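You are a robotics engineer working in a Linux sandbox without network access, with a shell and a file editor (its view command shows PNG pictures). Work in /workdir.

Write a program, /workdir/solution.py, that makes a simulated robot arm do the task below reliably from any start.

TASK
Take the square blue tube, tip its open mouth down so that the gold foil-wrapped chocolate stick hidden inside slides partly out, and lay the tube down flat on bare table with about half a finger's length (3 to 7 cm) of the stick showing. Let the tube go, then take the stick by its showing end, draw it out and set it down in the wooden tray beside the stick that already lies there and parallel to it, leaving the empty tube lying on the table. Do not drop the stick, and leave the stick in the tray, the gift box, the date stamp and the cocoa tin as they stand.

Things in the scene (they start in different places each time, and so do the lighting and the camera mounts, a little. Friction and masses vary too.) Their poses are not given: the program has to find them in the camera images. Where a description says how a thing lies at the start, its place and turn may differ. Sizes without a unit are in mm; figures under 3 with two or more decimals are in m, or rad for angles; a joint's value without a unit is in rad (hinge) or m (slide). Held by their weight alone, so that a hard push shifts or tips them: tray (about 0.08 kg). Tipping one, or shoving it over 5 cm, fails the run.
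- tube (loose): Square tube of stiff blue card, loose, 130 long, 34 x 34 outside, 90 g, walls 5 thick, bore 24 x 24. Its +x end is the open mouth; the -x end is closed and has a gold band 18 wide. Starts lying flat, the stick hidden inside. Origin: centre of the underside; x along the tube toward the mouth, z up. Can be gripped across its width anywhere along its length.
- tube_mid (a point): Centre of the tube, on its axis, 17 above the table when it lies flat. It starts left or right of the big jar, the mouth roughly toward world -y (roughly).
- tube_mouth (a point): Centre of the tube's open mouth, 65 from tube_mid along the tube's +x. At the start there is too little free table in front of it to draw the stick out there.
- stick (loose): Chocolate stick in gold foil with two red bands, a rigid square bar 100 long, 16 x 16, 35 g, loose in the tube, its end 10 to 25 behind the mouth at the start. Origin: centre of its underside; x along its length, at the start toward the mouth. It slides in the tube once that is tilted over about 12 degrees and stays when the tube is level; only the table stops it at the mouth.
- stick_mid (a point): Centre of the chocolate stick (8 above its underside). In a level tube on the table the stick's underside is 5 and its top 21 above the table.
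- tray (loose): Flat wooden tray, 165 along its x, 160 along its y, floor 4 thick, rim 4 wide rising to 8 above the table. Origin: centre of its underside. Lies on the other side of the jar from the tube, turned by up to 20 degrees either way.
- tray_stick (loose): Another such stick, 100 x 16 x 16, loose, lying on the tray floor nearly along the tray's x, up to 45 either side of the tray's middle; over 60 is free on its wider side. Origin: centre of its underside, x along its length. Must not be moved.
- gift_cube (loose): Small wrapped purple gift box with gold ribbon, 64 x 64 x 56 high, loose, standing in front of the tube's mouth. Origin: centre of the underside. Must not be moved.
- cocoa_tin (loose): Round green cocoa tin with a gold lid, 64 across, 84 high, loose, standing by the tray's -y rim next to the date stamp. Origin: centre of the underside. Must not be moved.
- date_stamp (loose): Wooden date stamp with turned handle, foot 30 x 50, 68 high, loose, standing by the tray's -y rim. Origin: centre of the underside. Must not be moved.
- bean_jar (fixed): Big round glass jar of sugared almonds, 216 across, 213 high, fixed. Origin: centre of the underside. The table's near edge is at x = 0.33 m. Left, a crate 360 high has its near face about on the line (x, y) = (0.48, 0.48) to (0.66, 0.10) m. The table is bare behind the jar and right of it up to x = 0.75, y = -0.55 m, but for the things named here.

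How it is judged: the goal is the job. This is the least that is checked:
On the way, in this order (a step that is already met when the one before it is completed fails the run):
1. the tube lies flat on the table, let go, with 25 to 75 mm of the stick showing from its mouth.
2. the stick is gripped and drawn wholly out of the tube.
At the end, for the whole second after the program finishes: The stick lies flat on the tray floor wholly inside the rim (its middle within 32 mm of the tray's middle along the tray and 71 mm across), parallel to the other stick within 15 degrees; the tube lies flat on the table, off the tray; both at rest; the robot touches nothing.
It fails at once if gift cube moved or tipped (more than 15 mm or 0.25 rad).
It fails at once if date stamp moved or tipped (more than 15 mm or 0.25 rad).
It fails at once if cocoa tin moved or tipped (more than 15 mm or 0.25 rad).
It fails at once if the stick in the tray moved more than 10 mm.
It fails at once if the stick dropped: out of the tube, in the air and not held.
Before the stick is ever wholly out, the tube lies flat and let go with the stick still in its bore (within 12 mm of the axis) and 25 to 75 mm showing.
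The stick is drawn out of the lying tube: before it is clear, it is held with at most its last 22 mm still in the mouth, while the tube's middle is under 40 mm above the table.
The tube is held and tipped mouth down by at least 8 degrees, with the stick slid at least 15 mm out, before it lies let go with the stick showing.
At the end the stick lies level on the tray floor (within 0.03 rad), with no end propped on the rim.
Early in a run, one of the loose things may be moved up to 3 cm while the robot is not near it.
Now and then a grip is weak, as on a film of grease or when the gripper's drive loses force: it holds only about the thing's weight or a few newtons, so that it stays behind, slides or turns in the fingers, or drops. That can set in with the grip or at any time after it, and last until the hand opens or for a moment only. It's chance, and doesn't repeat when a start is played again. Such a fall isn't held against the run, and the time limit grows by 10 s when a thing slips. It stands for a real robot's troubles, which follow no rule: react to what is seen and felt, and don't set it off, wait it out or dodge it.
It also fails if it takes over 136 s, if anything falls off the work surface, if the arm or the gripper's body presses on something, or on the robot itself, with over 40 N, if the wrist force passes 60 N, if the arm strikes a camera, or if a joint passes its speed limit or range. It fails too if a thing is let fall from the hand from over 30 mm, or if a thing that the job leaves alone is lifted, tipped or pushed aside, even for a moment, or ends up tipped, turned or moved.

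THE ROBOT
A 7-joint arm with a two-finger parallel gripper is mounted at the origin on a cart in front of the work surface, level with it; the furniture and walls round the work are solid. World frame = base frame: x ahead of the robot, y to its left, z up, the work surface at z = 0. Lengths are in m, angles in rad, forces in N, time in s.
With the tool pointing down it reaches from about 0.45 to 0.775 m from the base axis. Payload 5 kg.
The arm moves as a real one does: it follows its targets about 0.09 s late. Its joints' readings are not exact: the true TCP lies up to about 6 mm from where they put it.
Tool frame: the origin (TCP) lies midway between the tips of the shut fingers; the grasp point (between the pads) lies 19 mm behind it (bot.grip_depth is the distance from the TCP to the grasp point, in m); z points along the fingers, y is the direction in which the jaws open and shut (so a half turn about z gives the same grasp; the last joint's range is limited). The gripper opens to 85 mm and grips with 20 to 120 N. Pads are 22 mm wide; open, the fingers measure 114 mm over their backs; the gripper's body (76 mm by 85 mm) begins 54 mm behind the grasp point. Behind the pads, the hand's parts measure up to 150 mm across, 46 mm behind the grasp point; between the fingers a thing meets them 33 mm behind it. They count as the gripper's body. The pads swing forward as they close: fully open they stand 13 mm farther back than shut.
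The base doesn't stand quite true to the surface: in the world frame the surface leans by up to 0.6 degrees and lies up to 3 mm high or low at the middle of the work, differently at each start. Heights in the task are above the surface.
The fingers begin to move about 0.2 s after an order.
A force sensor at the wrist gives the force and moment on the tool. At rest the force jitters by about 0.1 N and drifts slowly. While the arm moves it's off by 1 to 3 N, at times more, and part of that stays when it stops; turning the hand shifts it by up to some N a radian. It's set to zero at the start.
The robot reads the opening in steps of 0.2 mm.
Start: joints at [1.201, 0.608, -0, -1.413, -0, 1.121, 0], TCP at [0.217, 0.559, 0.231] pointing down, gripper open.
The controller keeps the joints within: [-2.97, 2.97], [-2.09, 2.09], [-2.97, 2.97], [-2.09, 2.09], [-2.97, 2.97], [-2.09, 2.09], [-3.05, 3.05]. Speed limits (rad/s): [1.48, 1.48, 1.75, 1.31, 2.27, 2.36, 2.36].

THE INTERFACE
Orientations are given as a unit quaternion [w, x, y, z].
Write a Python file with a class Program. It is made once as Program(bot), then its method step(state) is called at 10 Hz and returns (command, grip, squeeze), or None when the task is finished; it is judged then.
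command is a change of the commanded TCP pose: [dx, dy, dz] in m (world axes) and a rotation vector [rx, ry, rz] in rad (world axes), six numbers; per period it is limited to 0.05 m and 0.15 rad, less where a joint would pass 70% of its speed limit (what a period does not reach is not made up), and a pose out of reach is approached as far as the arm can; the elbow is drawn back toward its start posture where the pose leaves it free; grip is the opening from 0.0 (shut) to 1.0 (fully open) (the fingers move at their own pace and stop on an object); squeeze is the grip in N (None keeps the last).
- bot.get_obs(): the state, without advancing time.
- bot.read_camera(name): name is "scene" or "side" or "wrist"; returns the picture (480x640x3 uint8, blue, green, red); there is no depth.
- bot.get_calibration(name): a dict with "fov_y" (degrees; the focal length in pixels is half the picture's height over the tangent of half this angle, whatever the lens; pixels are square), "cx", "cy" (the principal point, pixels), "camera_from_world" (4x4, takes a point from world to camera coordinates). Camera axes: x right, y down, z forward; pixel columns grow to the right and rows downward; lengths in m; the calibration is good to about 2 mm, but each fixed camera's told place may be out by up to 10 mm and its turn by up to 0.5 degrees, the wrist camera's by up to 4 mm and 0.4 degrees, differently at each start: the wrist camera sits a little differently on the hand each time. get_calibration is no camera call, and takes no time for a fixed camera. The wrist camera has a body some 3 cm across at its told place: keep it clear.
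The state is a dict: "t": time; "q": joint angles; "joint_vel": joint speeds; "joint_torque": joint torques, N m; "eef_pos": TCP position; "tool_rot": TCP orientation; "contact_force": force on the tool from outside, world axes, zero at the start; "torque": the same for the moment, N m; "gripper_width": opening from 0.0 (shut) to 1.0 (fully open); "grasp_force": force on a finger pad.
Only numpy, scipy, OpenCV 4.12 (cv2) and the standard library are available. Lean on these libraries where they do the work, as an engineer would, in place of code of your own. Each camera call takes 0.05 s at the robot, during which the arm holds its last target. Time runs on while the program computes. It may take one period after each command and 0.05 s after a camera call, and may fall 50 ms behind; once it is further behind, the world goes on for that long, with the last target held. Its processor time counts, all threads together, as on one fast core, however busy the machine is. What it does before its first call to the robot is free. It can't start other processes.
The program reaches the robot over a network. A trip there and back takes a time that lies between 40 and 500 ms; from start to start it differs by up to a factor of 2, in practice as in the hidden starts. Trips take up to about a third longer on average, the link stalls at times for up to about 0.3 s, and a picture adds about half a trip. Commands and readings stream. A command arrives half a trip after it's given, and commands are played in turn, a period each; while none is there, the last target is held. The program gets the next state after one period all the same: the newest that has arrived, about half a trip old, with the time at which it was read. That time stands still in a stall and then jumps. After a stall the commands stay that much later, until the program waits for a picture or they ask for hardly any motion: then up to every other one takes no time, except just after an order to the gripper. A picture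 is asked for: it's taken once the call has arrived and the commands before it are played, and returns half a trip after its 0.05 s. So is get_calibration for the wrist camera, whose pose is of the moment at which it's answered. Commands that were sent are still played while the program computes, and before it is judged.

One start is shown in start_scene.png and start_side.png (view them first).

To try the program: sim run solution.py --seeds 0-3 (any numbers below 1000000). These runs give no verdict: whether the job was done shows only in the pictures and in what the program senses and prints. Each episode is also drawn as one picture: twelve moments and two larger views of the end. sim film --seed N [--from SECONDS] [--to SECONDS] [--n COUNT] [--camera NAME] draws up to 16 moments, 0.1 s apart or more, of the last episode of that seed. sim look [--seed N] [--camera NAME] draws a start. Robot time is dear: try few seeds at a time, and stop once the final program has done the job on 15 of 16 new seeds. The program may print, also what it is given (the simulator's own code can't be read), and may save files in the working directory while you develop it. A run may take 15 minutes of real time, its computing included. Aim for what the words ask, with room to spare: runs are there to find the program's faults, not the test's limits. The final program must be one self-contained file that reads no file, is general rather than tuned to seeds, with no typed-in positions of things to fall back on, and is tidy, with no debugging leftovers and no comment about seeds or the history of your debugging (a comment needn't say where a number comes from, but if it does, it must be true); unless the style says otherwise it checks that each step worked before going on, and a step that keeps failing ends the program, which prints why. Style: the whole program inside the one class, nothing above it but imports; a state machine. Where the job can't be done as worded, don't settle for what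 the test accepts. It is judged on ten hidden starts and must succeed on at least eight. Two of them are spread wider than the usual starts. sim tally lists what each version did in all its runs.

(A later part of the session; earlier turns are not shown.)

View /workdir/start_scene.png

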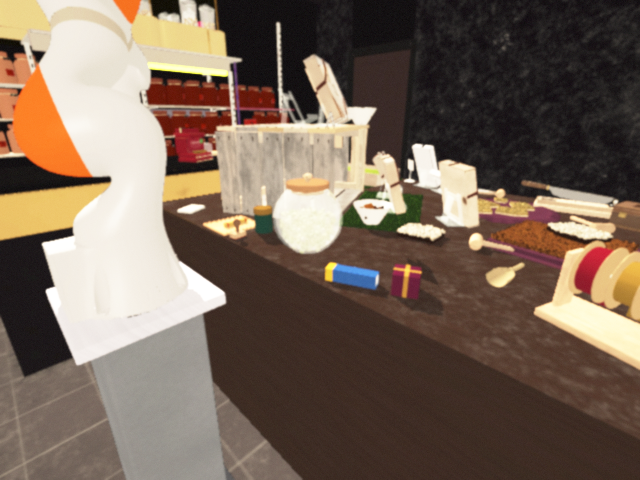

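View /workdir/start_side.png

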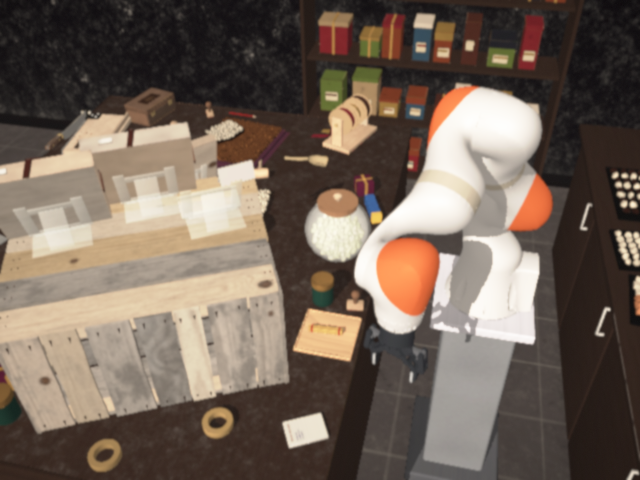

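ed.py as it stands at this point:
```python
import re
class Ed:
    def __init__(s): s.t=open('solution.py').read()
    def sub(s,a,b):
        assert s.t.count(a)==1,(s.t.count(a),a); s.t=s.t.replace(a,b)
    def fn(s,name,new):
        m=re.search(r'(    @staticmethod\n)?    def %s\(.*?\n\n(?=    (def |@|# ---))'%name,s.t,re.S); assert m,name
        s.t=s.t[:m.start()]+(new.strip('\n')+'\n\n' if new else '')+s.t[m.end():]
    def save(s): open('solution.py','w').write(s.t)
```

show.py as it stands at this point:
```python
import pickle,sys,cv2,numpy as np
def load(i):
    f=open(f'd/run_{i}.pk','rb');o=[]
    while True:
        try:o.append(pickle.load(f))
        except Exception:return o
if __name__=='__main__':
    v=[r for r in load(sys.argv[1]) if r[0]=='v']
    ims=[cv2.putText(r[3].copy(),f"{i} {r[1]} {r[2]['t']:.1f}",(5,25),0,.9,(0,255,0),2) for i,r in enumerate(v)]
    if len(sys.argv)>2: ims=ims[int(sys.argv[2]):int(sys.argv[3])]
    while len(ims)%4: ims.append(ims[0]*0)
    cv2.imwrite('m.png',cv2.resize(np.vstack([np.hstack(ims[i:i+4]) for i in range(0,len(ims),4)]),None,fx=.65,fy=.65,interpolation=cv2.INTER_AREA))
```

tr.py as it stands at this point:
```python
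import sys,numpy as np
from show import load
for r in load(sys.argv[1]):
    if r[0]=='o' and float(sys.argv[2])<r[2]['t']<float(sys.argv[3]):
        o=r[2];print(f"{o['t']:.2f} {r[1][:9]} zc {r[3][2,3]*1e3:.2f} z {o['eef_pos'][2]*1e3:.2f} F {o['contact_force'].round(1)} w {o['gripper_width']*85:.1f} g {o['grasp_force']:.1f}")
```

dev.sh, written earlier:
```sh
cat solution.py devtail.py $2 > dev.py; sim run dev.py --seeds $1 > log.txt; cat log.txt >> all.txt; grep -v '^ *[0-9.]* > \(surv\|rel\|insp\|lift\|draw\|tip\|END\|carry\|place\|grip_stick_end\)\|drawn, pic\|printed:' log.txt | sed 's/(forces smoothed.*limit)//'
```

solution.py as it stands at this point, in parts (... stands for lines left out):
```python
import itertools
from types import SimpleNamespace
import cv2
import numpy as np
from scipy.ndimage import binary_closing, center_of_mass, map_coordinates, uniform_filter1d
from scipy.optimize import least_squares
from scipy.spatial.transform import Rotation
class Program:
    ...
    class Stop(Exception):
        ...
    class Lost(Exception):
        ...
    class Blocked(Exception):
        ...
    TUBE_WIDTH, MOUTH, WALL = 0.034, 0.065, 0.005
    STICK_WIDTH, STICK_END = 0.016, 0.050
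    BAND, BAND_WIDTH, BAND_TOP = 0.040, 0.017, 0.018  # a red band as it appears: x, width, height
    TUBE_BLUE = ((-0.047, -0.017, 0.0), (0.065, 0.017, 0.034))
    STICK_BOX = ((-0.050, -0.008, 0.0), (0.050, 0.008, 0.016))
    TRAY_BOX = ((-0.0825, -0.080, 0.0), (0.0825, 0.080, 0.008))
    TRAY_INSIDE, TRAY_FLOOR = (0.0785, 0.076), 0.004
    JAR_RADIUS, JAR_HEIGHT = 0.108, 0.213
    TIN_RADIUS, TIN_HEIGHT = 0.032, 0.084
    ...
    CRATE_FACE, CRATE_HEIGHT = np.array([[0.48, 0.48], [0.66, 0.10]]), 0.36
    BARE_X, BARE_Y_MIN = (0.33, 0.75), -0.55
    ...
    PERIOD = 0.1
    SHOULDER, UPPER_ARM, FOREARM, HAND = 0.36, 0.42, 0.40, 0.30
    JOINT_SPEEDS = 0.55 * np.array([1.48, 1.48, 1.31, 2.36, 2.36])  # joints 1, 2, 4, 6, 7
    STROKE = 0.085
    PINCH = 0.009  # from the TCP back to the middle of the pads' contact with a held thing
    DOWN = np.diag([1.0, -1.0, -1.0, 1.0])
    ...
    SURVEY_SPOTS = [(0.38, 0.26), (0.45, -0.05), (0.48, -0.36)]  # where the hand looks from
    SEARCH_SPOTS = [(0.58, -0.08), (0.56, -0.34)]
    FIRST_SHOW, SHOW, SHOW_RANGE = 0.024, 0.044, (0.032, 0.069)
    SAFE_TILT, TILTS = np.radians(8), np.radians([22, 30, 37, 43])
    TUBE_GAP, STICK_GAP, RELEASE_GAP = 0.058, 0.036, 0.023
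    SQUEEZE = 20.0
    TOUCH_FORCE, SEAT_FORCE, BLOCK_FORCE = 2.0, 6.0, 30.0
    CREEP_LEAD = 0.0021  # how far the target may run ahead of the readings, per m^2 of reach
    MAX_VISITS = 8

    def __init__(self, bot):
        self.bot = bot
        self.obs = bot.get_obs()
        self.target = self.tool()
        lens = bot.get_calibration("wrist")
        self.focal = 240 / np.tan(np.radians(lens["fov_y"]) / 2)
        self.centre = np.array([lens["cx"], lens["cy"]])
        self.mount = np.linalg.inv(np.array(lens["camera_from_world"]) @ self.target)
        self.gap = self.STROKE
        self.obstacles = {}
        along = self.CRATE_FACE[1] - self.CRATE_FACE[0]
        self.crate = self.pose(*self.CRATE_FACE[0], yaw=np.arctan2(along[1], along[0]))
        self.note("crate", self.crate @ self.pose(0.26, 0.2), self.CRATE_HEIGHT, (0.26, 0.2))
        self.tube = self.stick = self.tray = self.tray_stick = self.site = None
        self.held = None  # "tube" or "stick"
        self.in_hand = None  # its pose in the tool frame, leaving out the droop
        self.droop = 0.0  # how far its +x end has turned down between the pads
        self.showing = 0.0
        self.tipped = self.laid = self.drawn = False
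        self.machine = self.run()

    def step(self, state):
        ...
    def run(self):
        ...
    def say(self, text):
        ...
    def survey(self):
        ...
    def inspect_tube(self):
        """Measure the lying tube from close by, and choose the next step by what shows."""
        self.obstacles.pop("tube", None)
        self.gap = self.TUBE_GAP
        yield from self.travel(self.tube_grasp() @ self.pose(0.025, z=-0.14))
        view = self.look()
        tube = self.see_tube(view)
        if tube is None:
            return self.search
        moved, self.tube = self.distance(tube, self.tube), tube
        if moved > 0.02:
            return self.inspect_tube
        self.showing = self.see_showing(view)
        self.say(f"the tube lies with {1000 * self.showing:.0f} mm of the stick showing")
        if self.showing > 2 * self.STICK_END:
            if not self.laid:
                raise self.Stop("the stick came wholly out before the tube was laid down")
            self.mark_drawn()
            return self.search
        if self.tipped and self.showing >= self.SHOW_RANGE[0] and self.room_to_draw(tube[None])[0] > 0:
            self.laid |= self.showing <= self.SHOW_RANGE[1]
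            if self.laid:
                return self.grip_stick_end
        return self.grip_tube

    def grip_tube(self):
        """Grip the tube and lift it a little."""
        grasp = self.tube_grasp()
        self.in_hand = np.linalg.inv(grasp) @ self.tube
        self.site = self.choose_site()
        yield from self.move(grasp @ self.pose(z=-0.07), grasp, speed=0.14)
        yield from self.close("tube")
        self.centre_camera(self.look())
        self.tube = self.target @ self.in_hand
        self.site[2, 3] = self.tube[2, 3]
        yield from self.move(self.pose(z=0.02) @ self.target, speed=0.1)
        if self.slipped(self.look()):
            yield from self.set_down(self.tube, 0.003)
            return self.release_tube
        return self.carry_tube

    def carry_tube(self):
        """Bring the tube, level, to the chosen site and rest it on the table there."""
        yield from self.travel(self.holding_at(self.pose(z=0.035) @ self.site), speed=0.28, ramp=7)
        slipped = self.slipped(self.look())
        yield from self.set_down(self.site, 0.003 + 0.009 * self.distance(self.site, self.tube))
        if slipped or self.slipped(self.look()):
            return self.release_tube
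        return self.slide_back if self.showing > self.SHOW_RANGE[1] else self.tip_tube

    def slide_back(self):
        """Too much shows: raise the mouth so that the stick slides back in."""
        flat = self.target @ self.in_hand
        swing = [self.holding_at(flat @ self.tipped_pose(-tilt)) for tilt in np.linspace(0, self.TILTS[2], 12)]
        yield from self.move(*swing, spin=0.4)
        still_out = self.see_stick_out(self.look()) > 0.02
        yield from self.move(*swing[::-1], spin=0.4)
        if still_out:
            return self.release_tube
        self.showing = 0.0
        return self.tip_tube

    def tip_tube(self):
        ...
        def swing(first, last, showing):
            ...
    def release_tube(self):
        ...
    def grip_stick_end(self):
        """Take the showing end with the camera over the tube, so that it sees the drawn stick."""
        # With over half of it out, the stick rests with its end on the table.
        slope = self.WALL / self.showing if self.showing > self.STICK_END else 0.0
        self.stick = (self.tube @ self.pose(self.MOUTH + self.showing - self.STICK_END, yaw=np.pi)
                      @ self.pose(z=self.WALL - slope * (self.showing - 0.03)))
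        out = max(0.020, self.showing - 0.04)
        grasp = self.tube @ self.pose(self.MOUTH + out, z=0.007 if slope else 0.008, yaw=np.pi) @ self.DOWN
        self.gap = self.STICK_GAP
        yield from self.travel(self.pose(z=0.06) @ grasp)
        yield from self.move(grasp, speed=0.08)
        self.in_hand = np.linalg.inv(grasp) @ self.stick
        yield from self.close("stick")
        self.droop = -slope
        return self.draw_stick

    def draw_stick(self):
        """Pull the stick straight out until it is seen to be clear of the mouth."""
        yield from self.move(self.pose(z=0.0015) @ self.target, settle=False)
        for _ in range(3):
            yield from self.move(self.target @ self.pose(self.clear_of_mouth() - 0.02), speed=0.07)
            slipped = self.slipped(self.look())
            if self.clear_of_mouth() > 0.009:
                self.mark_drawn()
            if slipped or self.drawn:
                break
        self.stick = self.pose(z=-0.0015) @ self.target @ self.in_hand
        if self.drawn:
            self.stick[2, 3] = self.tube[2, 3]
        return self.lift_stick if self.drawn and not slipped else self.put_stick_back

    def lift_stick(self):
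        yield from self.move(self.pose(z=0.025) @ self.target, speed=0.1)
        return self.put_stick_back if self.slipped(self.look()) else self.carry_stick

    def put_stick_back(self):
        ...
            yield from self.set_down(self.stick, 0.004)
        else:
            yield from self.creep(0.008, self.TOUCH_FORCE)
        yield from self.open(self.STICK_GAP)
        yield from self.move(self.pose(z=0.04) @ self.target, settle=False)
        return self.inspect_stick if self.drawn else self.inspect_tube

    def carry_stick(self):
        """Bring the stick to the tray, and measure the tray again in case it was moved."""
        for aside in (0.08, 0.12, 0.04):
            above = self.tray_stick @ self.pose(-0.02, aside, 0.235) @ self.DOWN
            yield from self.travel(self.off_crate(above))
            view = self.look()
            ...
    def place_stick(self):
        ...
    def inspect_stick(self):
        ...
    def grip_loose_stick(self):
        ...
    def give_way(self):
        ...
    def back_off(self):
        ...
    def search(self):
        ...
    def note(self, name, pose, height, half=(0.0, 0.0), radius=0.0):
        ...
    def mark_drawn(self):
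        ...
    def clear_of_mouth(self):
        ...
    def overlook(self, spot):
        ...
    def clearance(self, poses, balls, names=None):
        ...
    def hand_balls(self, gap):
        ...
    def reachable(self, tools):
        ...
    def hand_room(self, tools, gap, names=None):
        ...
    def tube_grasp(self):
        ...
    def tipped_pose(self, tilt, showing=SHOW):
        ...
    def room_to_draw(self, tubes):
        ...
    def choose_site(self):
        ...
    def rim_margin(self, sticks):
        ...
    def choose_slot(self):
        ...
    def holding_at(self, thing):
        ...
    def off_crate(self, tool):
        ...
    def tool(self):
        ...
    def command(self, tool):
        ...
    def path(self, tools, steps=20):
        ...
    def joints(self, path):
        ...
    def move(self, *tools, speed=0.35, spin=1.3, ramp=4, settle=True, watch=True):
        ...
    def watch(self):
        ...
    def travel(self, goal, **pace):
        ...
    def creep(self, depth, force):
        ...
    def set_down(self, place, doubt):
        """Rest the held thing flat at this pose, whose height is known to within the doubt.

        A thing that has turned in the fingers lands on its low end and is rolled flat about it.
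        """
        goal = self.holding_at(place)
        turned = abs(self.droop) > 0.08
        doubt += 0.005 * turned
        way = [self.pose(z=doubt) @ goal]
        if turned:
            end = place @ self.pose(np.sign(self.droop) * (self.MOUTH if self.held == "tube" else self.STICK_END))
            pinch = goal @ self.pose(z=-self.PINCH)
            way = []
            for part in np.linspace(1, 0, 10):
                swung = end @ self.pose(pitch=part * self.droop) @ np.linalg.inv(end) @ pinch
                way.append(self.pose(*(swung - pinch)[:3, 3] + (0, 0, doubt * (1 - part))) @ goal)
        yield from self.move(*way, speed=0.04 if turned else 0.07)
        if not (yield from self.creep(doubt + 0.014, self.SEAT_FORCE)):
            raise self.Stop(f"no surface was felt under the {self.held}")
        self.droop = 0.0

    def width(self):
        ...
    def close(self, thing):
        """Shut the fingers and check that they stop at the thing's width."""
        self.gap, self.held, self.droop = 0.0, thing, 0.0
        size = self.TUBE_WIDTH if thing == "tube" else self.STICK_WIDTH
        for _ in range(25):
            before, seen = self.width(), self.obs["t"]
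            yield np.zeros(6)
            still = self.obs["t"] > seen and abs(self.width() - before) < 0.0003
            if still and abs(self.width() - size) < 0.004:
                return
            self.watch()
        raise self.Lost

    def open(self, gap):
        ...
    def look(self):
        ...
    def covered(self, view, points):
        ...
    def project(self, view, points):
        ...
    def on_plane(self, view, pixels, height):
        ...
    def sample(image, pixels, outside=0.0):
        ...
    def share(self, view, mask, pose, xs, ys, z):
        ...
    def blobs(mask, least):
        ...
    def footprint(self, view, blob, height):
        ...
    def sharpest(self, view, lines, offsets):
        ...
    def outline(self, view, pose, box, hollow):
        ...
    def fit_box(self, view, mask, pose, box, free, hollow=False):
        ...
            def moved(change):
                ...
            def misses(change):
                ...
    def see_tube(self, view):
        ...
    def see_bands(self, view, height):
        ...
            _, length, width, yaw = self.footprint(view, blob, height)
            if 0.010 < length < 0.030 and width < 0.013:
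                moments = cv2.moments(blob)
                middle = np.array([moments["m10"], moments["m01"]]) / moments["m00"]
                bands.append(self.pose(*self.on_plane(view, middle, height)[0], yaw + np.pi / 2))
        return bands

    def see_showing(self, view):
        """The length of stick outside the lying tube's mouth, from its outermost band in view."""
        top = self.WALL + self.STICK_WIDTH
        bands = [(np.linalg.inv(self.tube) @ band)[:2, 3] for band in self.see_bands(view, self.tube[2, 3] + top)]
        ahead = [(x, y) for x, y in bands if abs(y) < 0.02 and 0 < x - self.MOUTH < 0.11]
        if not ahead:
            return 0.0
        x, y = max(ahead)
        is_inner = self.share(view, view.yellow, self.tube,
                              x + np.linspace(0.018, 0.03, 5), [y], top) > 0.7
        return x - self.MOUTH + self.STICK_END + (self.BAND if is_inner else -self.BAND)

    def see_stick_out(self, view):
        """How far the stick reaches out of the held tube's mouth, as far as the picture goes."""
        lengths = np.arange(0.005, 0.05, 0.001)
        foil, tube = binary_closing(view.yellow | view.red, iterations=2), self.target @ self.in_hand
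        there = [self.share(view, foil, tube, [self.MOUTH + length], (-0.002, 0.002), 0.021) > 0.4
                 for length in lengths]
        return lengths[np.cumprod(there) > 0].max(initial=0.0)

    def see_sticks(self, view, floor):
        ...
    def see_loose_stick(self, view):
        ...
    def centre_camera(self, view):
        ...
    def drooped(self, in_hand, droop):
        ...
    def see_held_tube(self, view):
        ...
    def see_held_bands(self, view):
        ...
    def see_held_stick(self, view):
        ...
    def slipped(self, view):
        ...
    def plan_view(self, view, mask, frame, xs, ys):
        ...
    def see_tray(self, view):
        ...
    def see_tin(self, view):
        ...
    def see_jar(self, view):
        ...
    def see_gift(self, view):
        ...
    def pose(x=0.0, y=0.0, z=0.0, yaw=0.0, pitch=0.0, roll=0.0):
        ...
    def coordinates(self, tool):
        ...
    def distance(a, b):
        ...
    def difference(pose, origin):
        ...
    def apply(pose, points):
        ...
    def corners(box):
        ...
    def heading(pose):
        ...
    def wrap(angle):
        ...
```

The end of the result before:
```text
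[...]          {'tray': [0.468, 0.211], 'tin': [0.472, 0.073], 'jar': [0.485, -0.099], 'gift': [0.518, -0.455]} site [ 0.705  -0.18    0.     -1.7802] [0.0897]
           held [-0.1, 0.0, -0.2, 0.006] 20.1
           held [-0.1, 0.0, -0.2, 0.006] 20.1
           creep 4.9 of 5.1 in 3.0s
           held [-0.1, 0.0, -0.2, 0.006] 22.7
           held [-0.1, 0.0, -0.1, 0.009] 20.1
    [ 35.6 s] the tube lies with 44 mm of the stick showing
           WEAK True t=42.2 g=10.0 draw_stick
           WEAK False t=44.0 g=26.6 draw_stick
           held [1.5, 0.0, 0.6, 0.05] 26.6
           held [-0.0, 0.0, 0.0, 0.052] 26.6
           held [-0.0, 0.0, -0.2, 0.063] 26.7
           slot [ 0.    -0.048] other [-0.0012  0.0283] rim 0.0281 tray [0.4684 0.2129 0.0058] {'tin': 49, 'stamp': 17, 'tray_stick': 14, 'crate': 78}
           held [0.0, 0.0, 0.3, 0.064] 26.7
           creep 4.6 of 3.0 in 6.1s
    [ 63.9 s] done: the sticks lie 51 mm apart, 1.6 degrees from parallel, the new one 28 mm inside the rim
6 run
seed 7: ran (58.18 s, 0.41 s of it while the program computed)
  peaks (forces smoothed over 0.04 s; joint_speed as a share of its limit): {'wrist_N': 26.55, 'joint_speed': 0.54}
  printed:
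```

```bash
cd /workdir; cat > e7.py <<'E'
from ed import Ed
e=Ed()
e.fn('see_showing','''
    def see_showing(self, view):
        """The length of stick outside the lying tube's mouth, from its outermost band in view."""
        top, showing = self.WALL + self.STICK_WIDTH, 0.0
        for band in self.see_bands(view, self.tube[2, 3] + top):
            band = np.linalg.inv(self.tube) @ band
            x, y = band[:2, 3]
            if abs(y) > 0.02 or abs(band[1, 0]) > 0.5 or not 0.003 < x - self.MOUTH < 0.1:
                continue
            within, beyond = (self.share(view, view.yellow | view.red, self.tube, np.linspace(*span, 20), [y], top)
                              for span in ((self.MOUTH + 0.002, x), (x + 0.018, x + 0.03)))
            if within > 0.75:
                showing = max(showing, x - self.MOUTH + self.STICK_END + (self.BAND if beyond > 0.7 else -self.BAND))
        return showing
''')
e.sub('''        doubt += 0.005 * turned
''','''        if not turned and self.target[2, 3] - goal[2, 3] < 0.003:
            return  # it has slid through the fingers and lies there already
        doubt += 0.003 * turned
''')
e.sub('''        if not (yield from self.creep(doubt + 0.014, self.SEAT_FORCE)):
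            raise self.Stop(f"no surface was felt under the {self.held}")
        self.droop = 0.0
''','''        for depth in (2 * doubt, 0.005, 0.005):
            # In a weak grip the surface is not felt, but the thing is seen to be pushed up.
            if (yield from self.creep(depth, self.SEAT_FORCE)) or self.slipped(self.look()):
                self.droop = 0.0
                return
        raise self.Stop(f"no surface was felt under the {self.held}")
''')
e.sub("CREEP_LEAD = 0.0021","CREEP_LEAD = 0.0019")
e.sub('''        slipped = self.slipped(self.look())
        yield from self.set_down(self.site, 0.003 + 0.009 * self.distance(self.site, self.tube))
        if slipped or self.slipped(self.look()):''','''        self.slipped(self.look())
        yield from self.set_down(self.site, 0.003 + 0.009 * self.distance(self.site, self.tube))
        if self.grip_gave or self.slipped(self.look()):''')
e.sub('''        if gave:
            self.say''','''        if gave:
            self.grip_gave = True
            self.say''')
e.sub("self.gap, self.held, self.droop = 0.0, thing, 0.0","self.gap, self.held, self.droop, self.grip_gave = 0.0, thing, 0.0, False")
e.sub("        self.showing = 0.0\n        self.tipped =","        self.grip_gave = False\n        self.showing = 0.0\n        self.tipped =")
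e.save()
E
python3 e7.py
cat > inj.py <<'E'
_Dev=Program
class Program(_Dev):
    # id -> (state, steps into it, gap, duration)
    PLAN={'460060':('carry_tube',14,.05,5),'456314':('carry_stick',4,.03,5),'451306':('draw_stick',9,.03,5),'456250':('carry_stick',8,.01602,14),'457263':('tip_tube',42,.05,5)}
    k=0
    def __init__(s,bot):
        super().__init__(bot)
        if s.id=='459308': s.SHOW=.075
    def slide_back(s):
        s.SHOW=.044; return (yield from super().slide_back())
    def step(s,st):
        r=super().step(st); pl=s.PLAN.get(s.id)
        if r and pl and (s.state==pl[0] or s.k):
            s.k+=1
            if pl[1]<=s.k<pl[1]+pl[3]:
                if s.k==pl[1]: print('   INJECT',pl,st['t'],st['eef_pos'])
                return r[0],pl[2]/.085,r[2]
        return r
E
sh dev.sh 1,2,4,5,7,13 inj.py | grep -v "slot\|'tray'"
```

```text
seed 1: ran (21.95 s, 0.31 s of it while the program computed)
  peaks : {'wrist_N': 4.37, 'joint_speed': 0.53}
    id 460060
    [  9.0 s] the tube lies with 0 mm of the stick showing
      9.0 > grip_tube [ 0.532 -0.333  0.147 -1.057  0.     0.   ]
           held [0.2, 0.1, 0.3, -0.014] 20.0
       INJECT ('carry_tube', 14, 0.05, 5) 15.375 [ 0.524  -0.3129  0.1852]
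           WEAK True t=16.6 g=0.0 carry_tube
    [ 16.8 s] carry_tube: the tube has left the fingers
      16.8 > back_off [ 0.703 -0.188  0.103 -1.78   0.     0.   ]
           WEAK False t=17.5 g=0.0 back_off
      17.8 > search [ 0.702 -0.188  0.108 -1.749 -0.003 -0.   ]
    [ 20.0 s] stopped in inspect_tube: the hand cannot get at the tube where it lies
seed 2: ran (92.96 s, 0.17 s of it while the program computed)
  peaks : {'wrist_N': 23.6, 'joint_speed': 0.6}
    id 456314
    [ 11.1 s] the tube lies with 0 mm of the stick showing
      11.1 > grip_tube [ 0.461  0.258  0.144 -1.77   0.087  0.   ]
           WEAK True t=14.5 g=2.0 grip_tube
           WEAK False t=14.6 g=20.9 grip_tube
           held [-0.4, -0.0, -0.6, 0.023] 20.4
           held [-0.5, 0.0, -0.5, 0.024] 20.4
           creep 9.0 of 1.1 in 5.7s
           held [-0.5, 0.1, -0.5, 0.019] 21.7
           held [-0.4, 0.0, -0.6, 0.021] 20.4
           held [-0.3, 0.0, -0.5, 0.019] 20.4
    [ 45.7 s] the tube lies with 42 mm of the stick showing
           held [-4.6, 0.0, 1.3, 0.022] 23.3
           held [-0.0, 0.0, 0.0, 0.024] 23.3
       INJECT ('carry_stick', 4, 0.03, 5) 57.15 [ 0.6736 -0.2798  0.0363]
           WEAK True t=57.8 g=0.0 carry_stick
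    [ 58.5 s] carry_stick: the stick has left the fingers
      58.5 > back_off [ 0.502 -0.272  0.231 -0.137  0.     0.   ]
           WEAK False t=59.4 g=0.0 back_off
      59.7 > search [ 0.498 -0.272  0.237 -0.131 -0.009 -0.   ]
      65.4 > grip_loose_stick [ 0.668 -0.227  0.229  1.186  0.     0.   ]
           creep 4.0 of -10.0 in 2.7s
           held [0.3, 0.0, 1.4, 0.001] 20.3
           held [-0.2, 0.0, 0.5, 0.009] 20.3
           held [-0.2, 0.0, 0.3, 0.009] 20.3
           creep 6.0 of -8.0 in 5.5s
           held [-0.0, 0.0, 0.1, 0.011] 20.3
           creep 0.9 of -9.0 in 1.8s
    [ 90.9 s] done: the sticks lie 48 mm apart, 0.6 degrees from parallel, the new one 24 mm inside the rim
seed 4: ran (86.53 s, 0.23 s of it while the program computed)
  peaks : {'wrist_N': 25.08, 'joint_speed': 0.61}
    id 456250
    [ 11.7 s] the tube lies with 0 mm of the stick showing
      11.7 > grip_tube [ 0.454  0.275  0.149 -1.868  0.     0.   ]
           WEAK True t=15.1 g=0.0 grip_tube
           WEAK False t=15.2 g=20.0 grip_tube
           held [0.0, -0.0, 0.1, -0.001] 20.0
           held [-0.1, 0.0, 0.1, 0.002] 20.1
           creep 7.2 of 1.8 in 4.7s
           held [-0.1, 0.1, -0.0, 0.004] 21.6
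           held [-0.0, 0.0, 0.1, 0.006] 20.1
    [ 42.3 s] the tube lies with 45 mm of the stick showing
           held [2.4, 0.0, -0.2, -0.019] 23.7
           held [0.1, -0.0, -0.4, -0.019] 23.7
       INJECT ('carry_stick', 8, 0.01602, 14) 54.225 [ 0.6744 -0.3173  0.062 ]
           WEAK True t=54.9 g=0.0 carry_stick
           held None 0.0
    [ 55.8 s] the stick is not where the hand should hold it
    [ 56.6 s] place_stick: the stick has left the fingers
      56.6 > back_off [ 0.494 -0.289  0.237 -0.134  0.     0.   ]
           WEAK False t=57.4 g=0.0 back_off
      57.7 > search [ 0.49  -0.289  0.243 -0.128 -0.009  0.   ]
      61.3 > grip_loose_stick [ 0.616 -0.272  0.229  0.72   0.     0.   ]
           creep 1.7 of -10.0 in 1.8s
           held [2.3, 0.0, 0.0, -0.096] 21.0
           held [-0.3, 0.0, 0.0, -0.072] 21.0
           held [-0.0, 0.0, 0.0, -0.07] 21.0
           creep 5.3 of -8.0 in 4.5s
    [ 84.3 s] done: the sticks lie 50 mm apart, 0.8 degrees from parallel, the new one 27 mm inside the rim
seed 5: ran (78.1 s, 0.13 s of it while the program computed)
  peaks : {'wrist_N': 24.84, 'joint_speed': 0.55}
    id 451306
    [ 10.0 s] the tube lies with 0 mm of the stick showing
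      10.0 > grip_tube [ 0.471 -0.423  0.142 -1.871  0.     0.   ]
           WEAK True t=13.4 g=4.4 grip_tube
           WEAK False t=14.1 g=20.7 grip_tube
           held [-0.2, 0.0, -0.5, 0.015] 20.3
           held [-0.3, 0.0, -0.6, 0.021] 20.3
           creep 3.2 of -5.0 in 2.4s
           held [-0.3, 0.1, -0.7, 0.02] 22.5
           held [-0.2, 0.0, -0.8, 0.023] 20.3
    [ 34.1 s] the tube lies with 46 mm of the stick showing
       INJECT ('draw_stick', 9, 0.03, 5) 41.7667 [ 0.5994 -0.3694  0.0073]
           WEAK True t=42.0 g=12.2 draw_stick
    [ 43.1 s] draw_stick: the stick has left the fingers
      43.1 > back_off [ 0.584 -0.442  0.008  1.356  0.     0.   ]
           WEAK False t=44.1 g=0.0 back_off
    [ 48.7 s] the tube lies with 73 mm of the stick showing
           held [6.2, -0.0, 1.4, -0.065] 22.8
           held [0.0, 0.0, -0.0, -0.065] 22.8
           held [0.1, 0.0, -0.5, -0.073] 22.8
           held [-0.2, 0.0, 0.5, -0.061] 22.8
           creep 3.2 of -8.0 in 4.4s
    [ 76.0 s] done: the sticks lie 52 mm apart, 0.0 degrees from parallel, the new one 28 mm inside the rim
seed 7: stopped at 61.86 s: the force at the wrist passed 60 N (61.86 s, 0.74 s of it while the program computed)
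  peaks : {'wrist_N': 65.69, 'joint_speed': 0.52}
    id 459308
    [  9.2 s] the tube lies with 0 mm of the stick showing
      9.2 > grip_tube [ 0.57  -0.366  0.146 -1.621  0.     0.   ]
           held [0.1, -0.0, 0.1, -0.005] 20.3
           held [0.1, -0.0, 0.2, -0.005] 20.3
           creep 2.6 of -4.8 in 1.7s
           held [0.1, 0.0, 0.1, -0.005] 22.0
           held [0.2, -0.0, 0.3, -0.006] 20.3
    [ 33.6 s] the tube lies with 76 mm of the stick showing
      33.6 > grip_tube [ 0.692 -0.189  0.149 -1.78   0.     0.   ]
           WEAK True t=36.5 g=7.8 grip_tube
           WEAK False t=37.2 g=20.7 grip_tube
           held [-0.5, -0.0, -0.4, 0.031] 20.2
           held [-0.5, -0.1, -0.2, 0.022] 20.2
    [ 42.0 s] carry_tube: the hand met something
      42.0 > back_off [ 0.557 -0.316  0.019 -2.618  0.     0.   ]
    [ 44.7 s] the tube lies with 0 mm of the stick showing
      44.7 > grip_tube [ 0.537 -0.327  0.151 -2.618  0.     0.   ]
           held [2.4, -0.1, 3.6, -0.124] 19.3
    [ 49.4 s] the grip on the tube gave: slid 4 mm, turned 7 degrees, 19 N
           creep 9.9 of -2.0 in 6.2s
    [ 59.4 s] the tube lies with 0 mm of the stick showing
      59.4 > grip_tube [ 0.559 -0.308  0.166 -2.626  0.     0.   ]
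seed 13: ran (86.38 s, 0.16 s of it while the program computed)
  peaks : {'wrist_N': 22.88, 'joint_speed': 0.54}
    id 457263
    [  9.7 s] the tube lies with 0 mm of the stick showing
      9.7 > grip_tube [ 0.521 -0.356  0.149 -1.703  0.     0.   ]
           held [-0.1, 0.0, -0.2, 0.006] 20.1
           held [-0.1, 0.0, -0.2, 0.006] 20.1
           creep 4.9 of -3.8 in 3.0s
           held [-0.1, 0.0, -0.2, 0.006] 21.3
           held [-0.1, 0.0, -0.1, 0.009] 20.1
       INJECT ('tip_tube', 42, 0.05, 5) 28.675 [ 0.7016 -0.1957  0.0363]
           WEAK True t=29.9 g=0.0 tip_tube
    [ 30.2 s] tip_tube: the tube has left the fingers
      30.2 > back_off [ 0.705 -0.181  0.047 -1.78   0.424  0.   ]
           WEAK False t=31.0 g=0.0 back_off
    [ 33.1 s] the tube lies with 24 mm of the stick showing
      33.1 > grip_tube [ 0.7   -0.204  0.149 -1.78   0.     0.   ]
           held [-0.0, 0.0, -0.0, 0.001] 20.4
           held [-0.0, 0.0, -0.0, 0.003] 20.4
           creep 3.2 of -7.6 in 2.1s
           held [-0.0, 0.0, -0.1, 0.003] 22.3
           held [-0.1, 0.0, -0.0, 0.007] 20.4
    [ 56.1 s] the tube lies with 44 mm of the stick showing
           WEAK True t=62.5 g=6.9 draw_stick
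           WEAK False t=64.4 g=26.0 draw_stick
           held [1.8, 0.0, 1.5, 0.006] 26.0
           held [-0.0, 0.0, 0.0, 0.006] 26.0
           held [-0.0, 0.0, 0.1, 0.017] 26.1
           held [-0.0, -0.0, 0.1, 0.021] 26.1
           creep 4.4 of -8.0 in 5.9s
    [ 84.4 s] done: the sticks lie 51 mm apart, 1.5 degrees from parallel, the new one 27 mm inside the rim
6 run
```

```bash
cd /workdir; python3 show.py 460060 3 7; cp m.png m2.png;python3 show.py 459308 10 22; python3 -c "
import cv2,numpy as np
cv2.imwrite('m.png',np.vstack([cv2.imread('m.png'),cv2.imread('m2.png')]))"; python3 tr.py 459308 38.5 42.6|awk 'NR%2'; python3 tr.py 457263 61.5 65|awk 'NR%2'; python3 tr.py 460060 15.3 17.2;python3 tr.py 451306 13 14.3
```

View /workdir/m.png

```text
38.76 carry_tub zc 43.33 z 34.31 F [-0.6 -0.1 -1. ] w 33.5 g 20.2
38.93 carry_tub zc 53.51 z 34.34 F [-0.5 -0.3 -1.7] w 33.5 g 20.2
39.16 carry_tub zc 63.69 z 42.28 F [ 0.5  1.7 -0.5] w 33.5 g 20.2
39.33 carry_tub zc 70.00 z 50.08 F [ 0.2  1.  -1.2] w 33.5 g 20.2
39.56 carry_tub zc 64.10 z 60.70 F [ 0.4  0.9 -2.2] w 33.5 g 20.2
39.75 carry_tub zc 58.21 z 68.89 F [-1.  -0.7  0.2] w 33.5 g 20.3
39.96 carry_tub zc 52.31 z 65.85 F [-1.9 -0.8 -0.1] w 33.5 g 20.2
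40.13 carry_tub zc 49.37 z 60.70 F [-1.7 -0.9 -1.5] w 33.5 g 20.2
40.36 carry_tub zc 49.37 z 54.06 F [-1.1 -1.2 -0.9] w 33.5 g 20.2
40.54 carry_tub zc 47.85 z 49.55 F [-1.1 -0.5 -1.7] w 33.5 g 20.2
41.33 carry_tub zc 40.27 z 49.33 F [-0.8 -0.1 -1.1] w 33.5 g 20.2
41.52 carry_tub zc 28.13 z 48.43 F [-0.9  0.3 -0.9] w 33.5 g 20.2
41.73 carry_tub zc 20.55 z 43.14 F [-0.5 -0.3 -1. ] w 33.5 g 20.2
41.92 carry_tub zc 19.03 z 33.27 F [-0.8  0.1 -1.3] w 33.5 g 20.2
42.14 back_off zc 19.03 z 23.51 F [-7.8  4.5 38.4] w 33.5 g 28.1
42.31 back_off zc 19.03 z 20.54 F [-8.2  5.4 42.4] w 33.5 g 31.1
42.53 back_off zc 19.03 z 20.38 F [-3.8  2.9  8.7] w 34.1 g 2.1
61.55 grip_stic zc 11.09 z 11.12 F [ 0.1  0.  -0.1] w 35.9 g 0.0
61.77 grip_stic zc 11.09 z 11.09 F [0.1 0.  0.2] w 35.9 g 0.0
61.96 grip_stic zc 11.09 z 11.09 F [0.1 0.1 0.4] w 35.9 g 0.0
62.17 grip_stic zc 11.09 z 11.09 F [ 0.4 -0.1  0.1] w 31.2 g 0.0
62.29 grip_stic zc 11.09 z 11.10 F [-0.2  0.1  2.5] w 15.3 g 23.5
62.52 draw_stic zc 11.84 z 11.10 F [0.4 0.1 0.2] w 15.7 g 6.9
62.74 draw_stic zc 12.59 z 11.09 F [ 0.2 -0.1  0.1] w 15.9 g 2.0
62.95 draw_stic zc 12.59 z 11.27 F [ 0.1 -0.   0. ] w 15.9 g 1.9
63.16 draw_stic zc 12.59 z 12.04 F [ 0.2 -0.1 -0. ] w 15.9 g 1.9
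63.33 draw_stic zc 12.59 z 12.56 F [ 0.7  0.5 -0.4] w 15.9 g 1.9
63.55 draw_stic zc 12.59 z 12.59 F [ 0.4  0.3 -0.5] w 15.9 g 1.9
63.72 draw_stic zc 12.59 z 12.58 F [ 0.6 -0.2  0.3] w 15.9 g 1.9
63.93 draw_stic zc 12.59 z 12.58 F [-0.1  0.9 -0.2] w 15.9 g 1.9
64.09 draw_stic zc 12.59 z 12.58 F [ 0.1 -0.4  0. ] w 15.9 g 2.0
64.37 draw_stic zc 12.59 z 12.57 F [-0.2  0.2 -0.1] w 15.1 g 26.0
64.37 draw_stic zc 12.59 z 12.57 F [-0.2  0.2 -0.1] w 15.1 g 26.0
64.77 lift_stic zc 14.67 z 12.56 F [ 0.3  0.  -0.4] w 15.1 g 26.0
15.32 carry_tub zc 259.69 z 172.04 F [-0.6  0.3 -2.1] w 33.5 g 20.1
15.38 carry_tub zc 266.78 z 185.17 F [-0.8 -1.1 -1. ] w 33.5 g 20.1
15.53 carry_tub zc 270.00 z 219.11 F [-1.8  1.  -0.6] w 33.5 g 20.1
15.64 carry_tub zc 270.00 z 239.55 F [-1.8  0.2 -1.6] w 33.5 g 20.1
15.71 carry_tub zc 270.00 z 248.89 F [-2.2  0.1 -1.3] w 33.5 g 20.1
15.82 carry_tub zc 268.93 z 260.58 F [-1.8  0.2 -1.6] w 33.5 g 20.1
15.91 carry_tub zc 263.97 z 266.04 F [-1.5  0.3 -0.7] w 33.5 g 20.1
16.03 carry_tub zc 255.14 z 269.87 F [-1.9 -0.   0.4] w 46.7 g 0.0
16.14 carry_tub zc 242.43 z 270.11 F [-1.7  0.5 -0.3] w 50.0 g 0.0
16.20 carry_tub zc 225.85 z 269.98 F [-1.4  1.6  0.4] w 50.0 g 0.0
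16.34 carry_tub zc 205.38 z 267.21 F [-0.7  1.   0.9] w 50.0 g 0.0
16.44 carry_tub zc 181.04 z 261.01 F [-0.5  1.7  0.6] w 49.4 g 0.0
16.54 carry_tub zc 153.89 z 250.94 F [-0.9  0.9  0.4] w 35.5 g 0.0
16.63 carry_tub zc 126.74 z 238.30 F [-0.1  1.6  0.3] w 21.8 g 0.0
16.68 carry_tub zc 103.47 z 231.54 F [-0.2  1.2  1.3] w 15.7 g 0.0
16.82 back_off zc 103.47 z 203.28 F [-0.2  2.1  0.4] w 0.0 g 0.0
16.94 back_off zc 103.47 z 172.33 F [0.1 1.1 1.6] w 0.0 g 0.0
17.04 back_off zc 103.47 z 145.36 F [-0.8  0.9 -0. ] w 0.0 g 0.0
17.13 back_off zc 103.47 z 121.64 F [-1.   1.7 -0.4] w 0.0 g 0.0
13.07 grip_tube zc 5.58 z 5.58 F [ 0.2 -1.   0.5] w 57.9 g 0.0
13.16 grip_tube zc 5.58 z 5.58 F [ 0.3 -0.9  0.5] w 57.9 g 0.0
13.28 grip_tube zc 5.58 z 5.58 F [ 0.4 -1.1  0.3] w 48.6 g 0.0
13.38 grip_tube zc 5.58 z 5.59 F [ 1.2 -1.6  4.4] w 33.7 g 4.4
13.47 grip_tube zc 7.25 z 5.65 F [ 0.6 -1.3  2.2] w 33.5 g 20.7
14.12 grip_tube zc 10.58 z 5.66 F [-0.  -2.1  2.3] w 33.5 g 20.7
14.22 grip_tube zc 15.58 z 5.66 F [-0.4 -2.1  2.4] w 33.5 g 20.7
```

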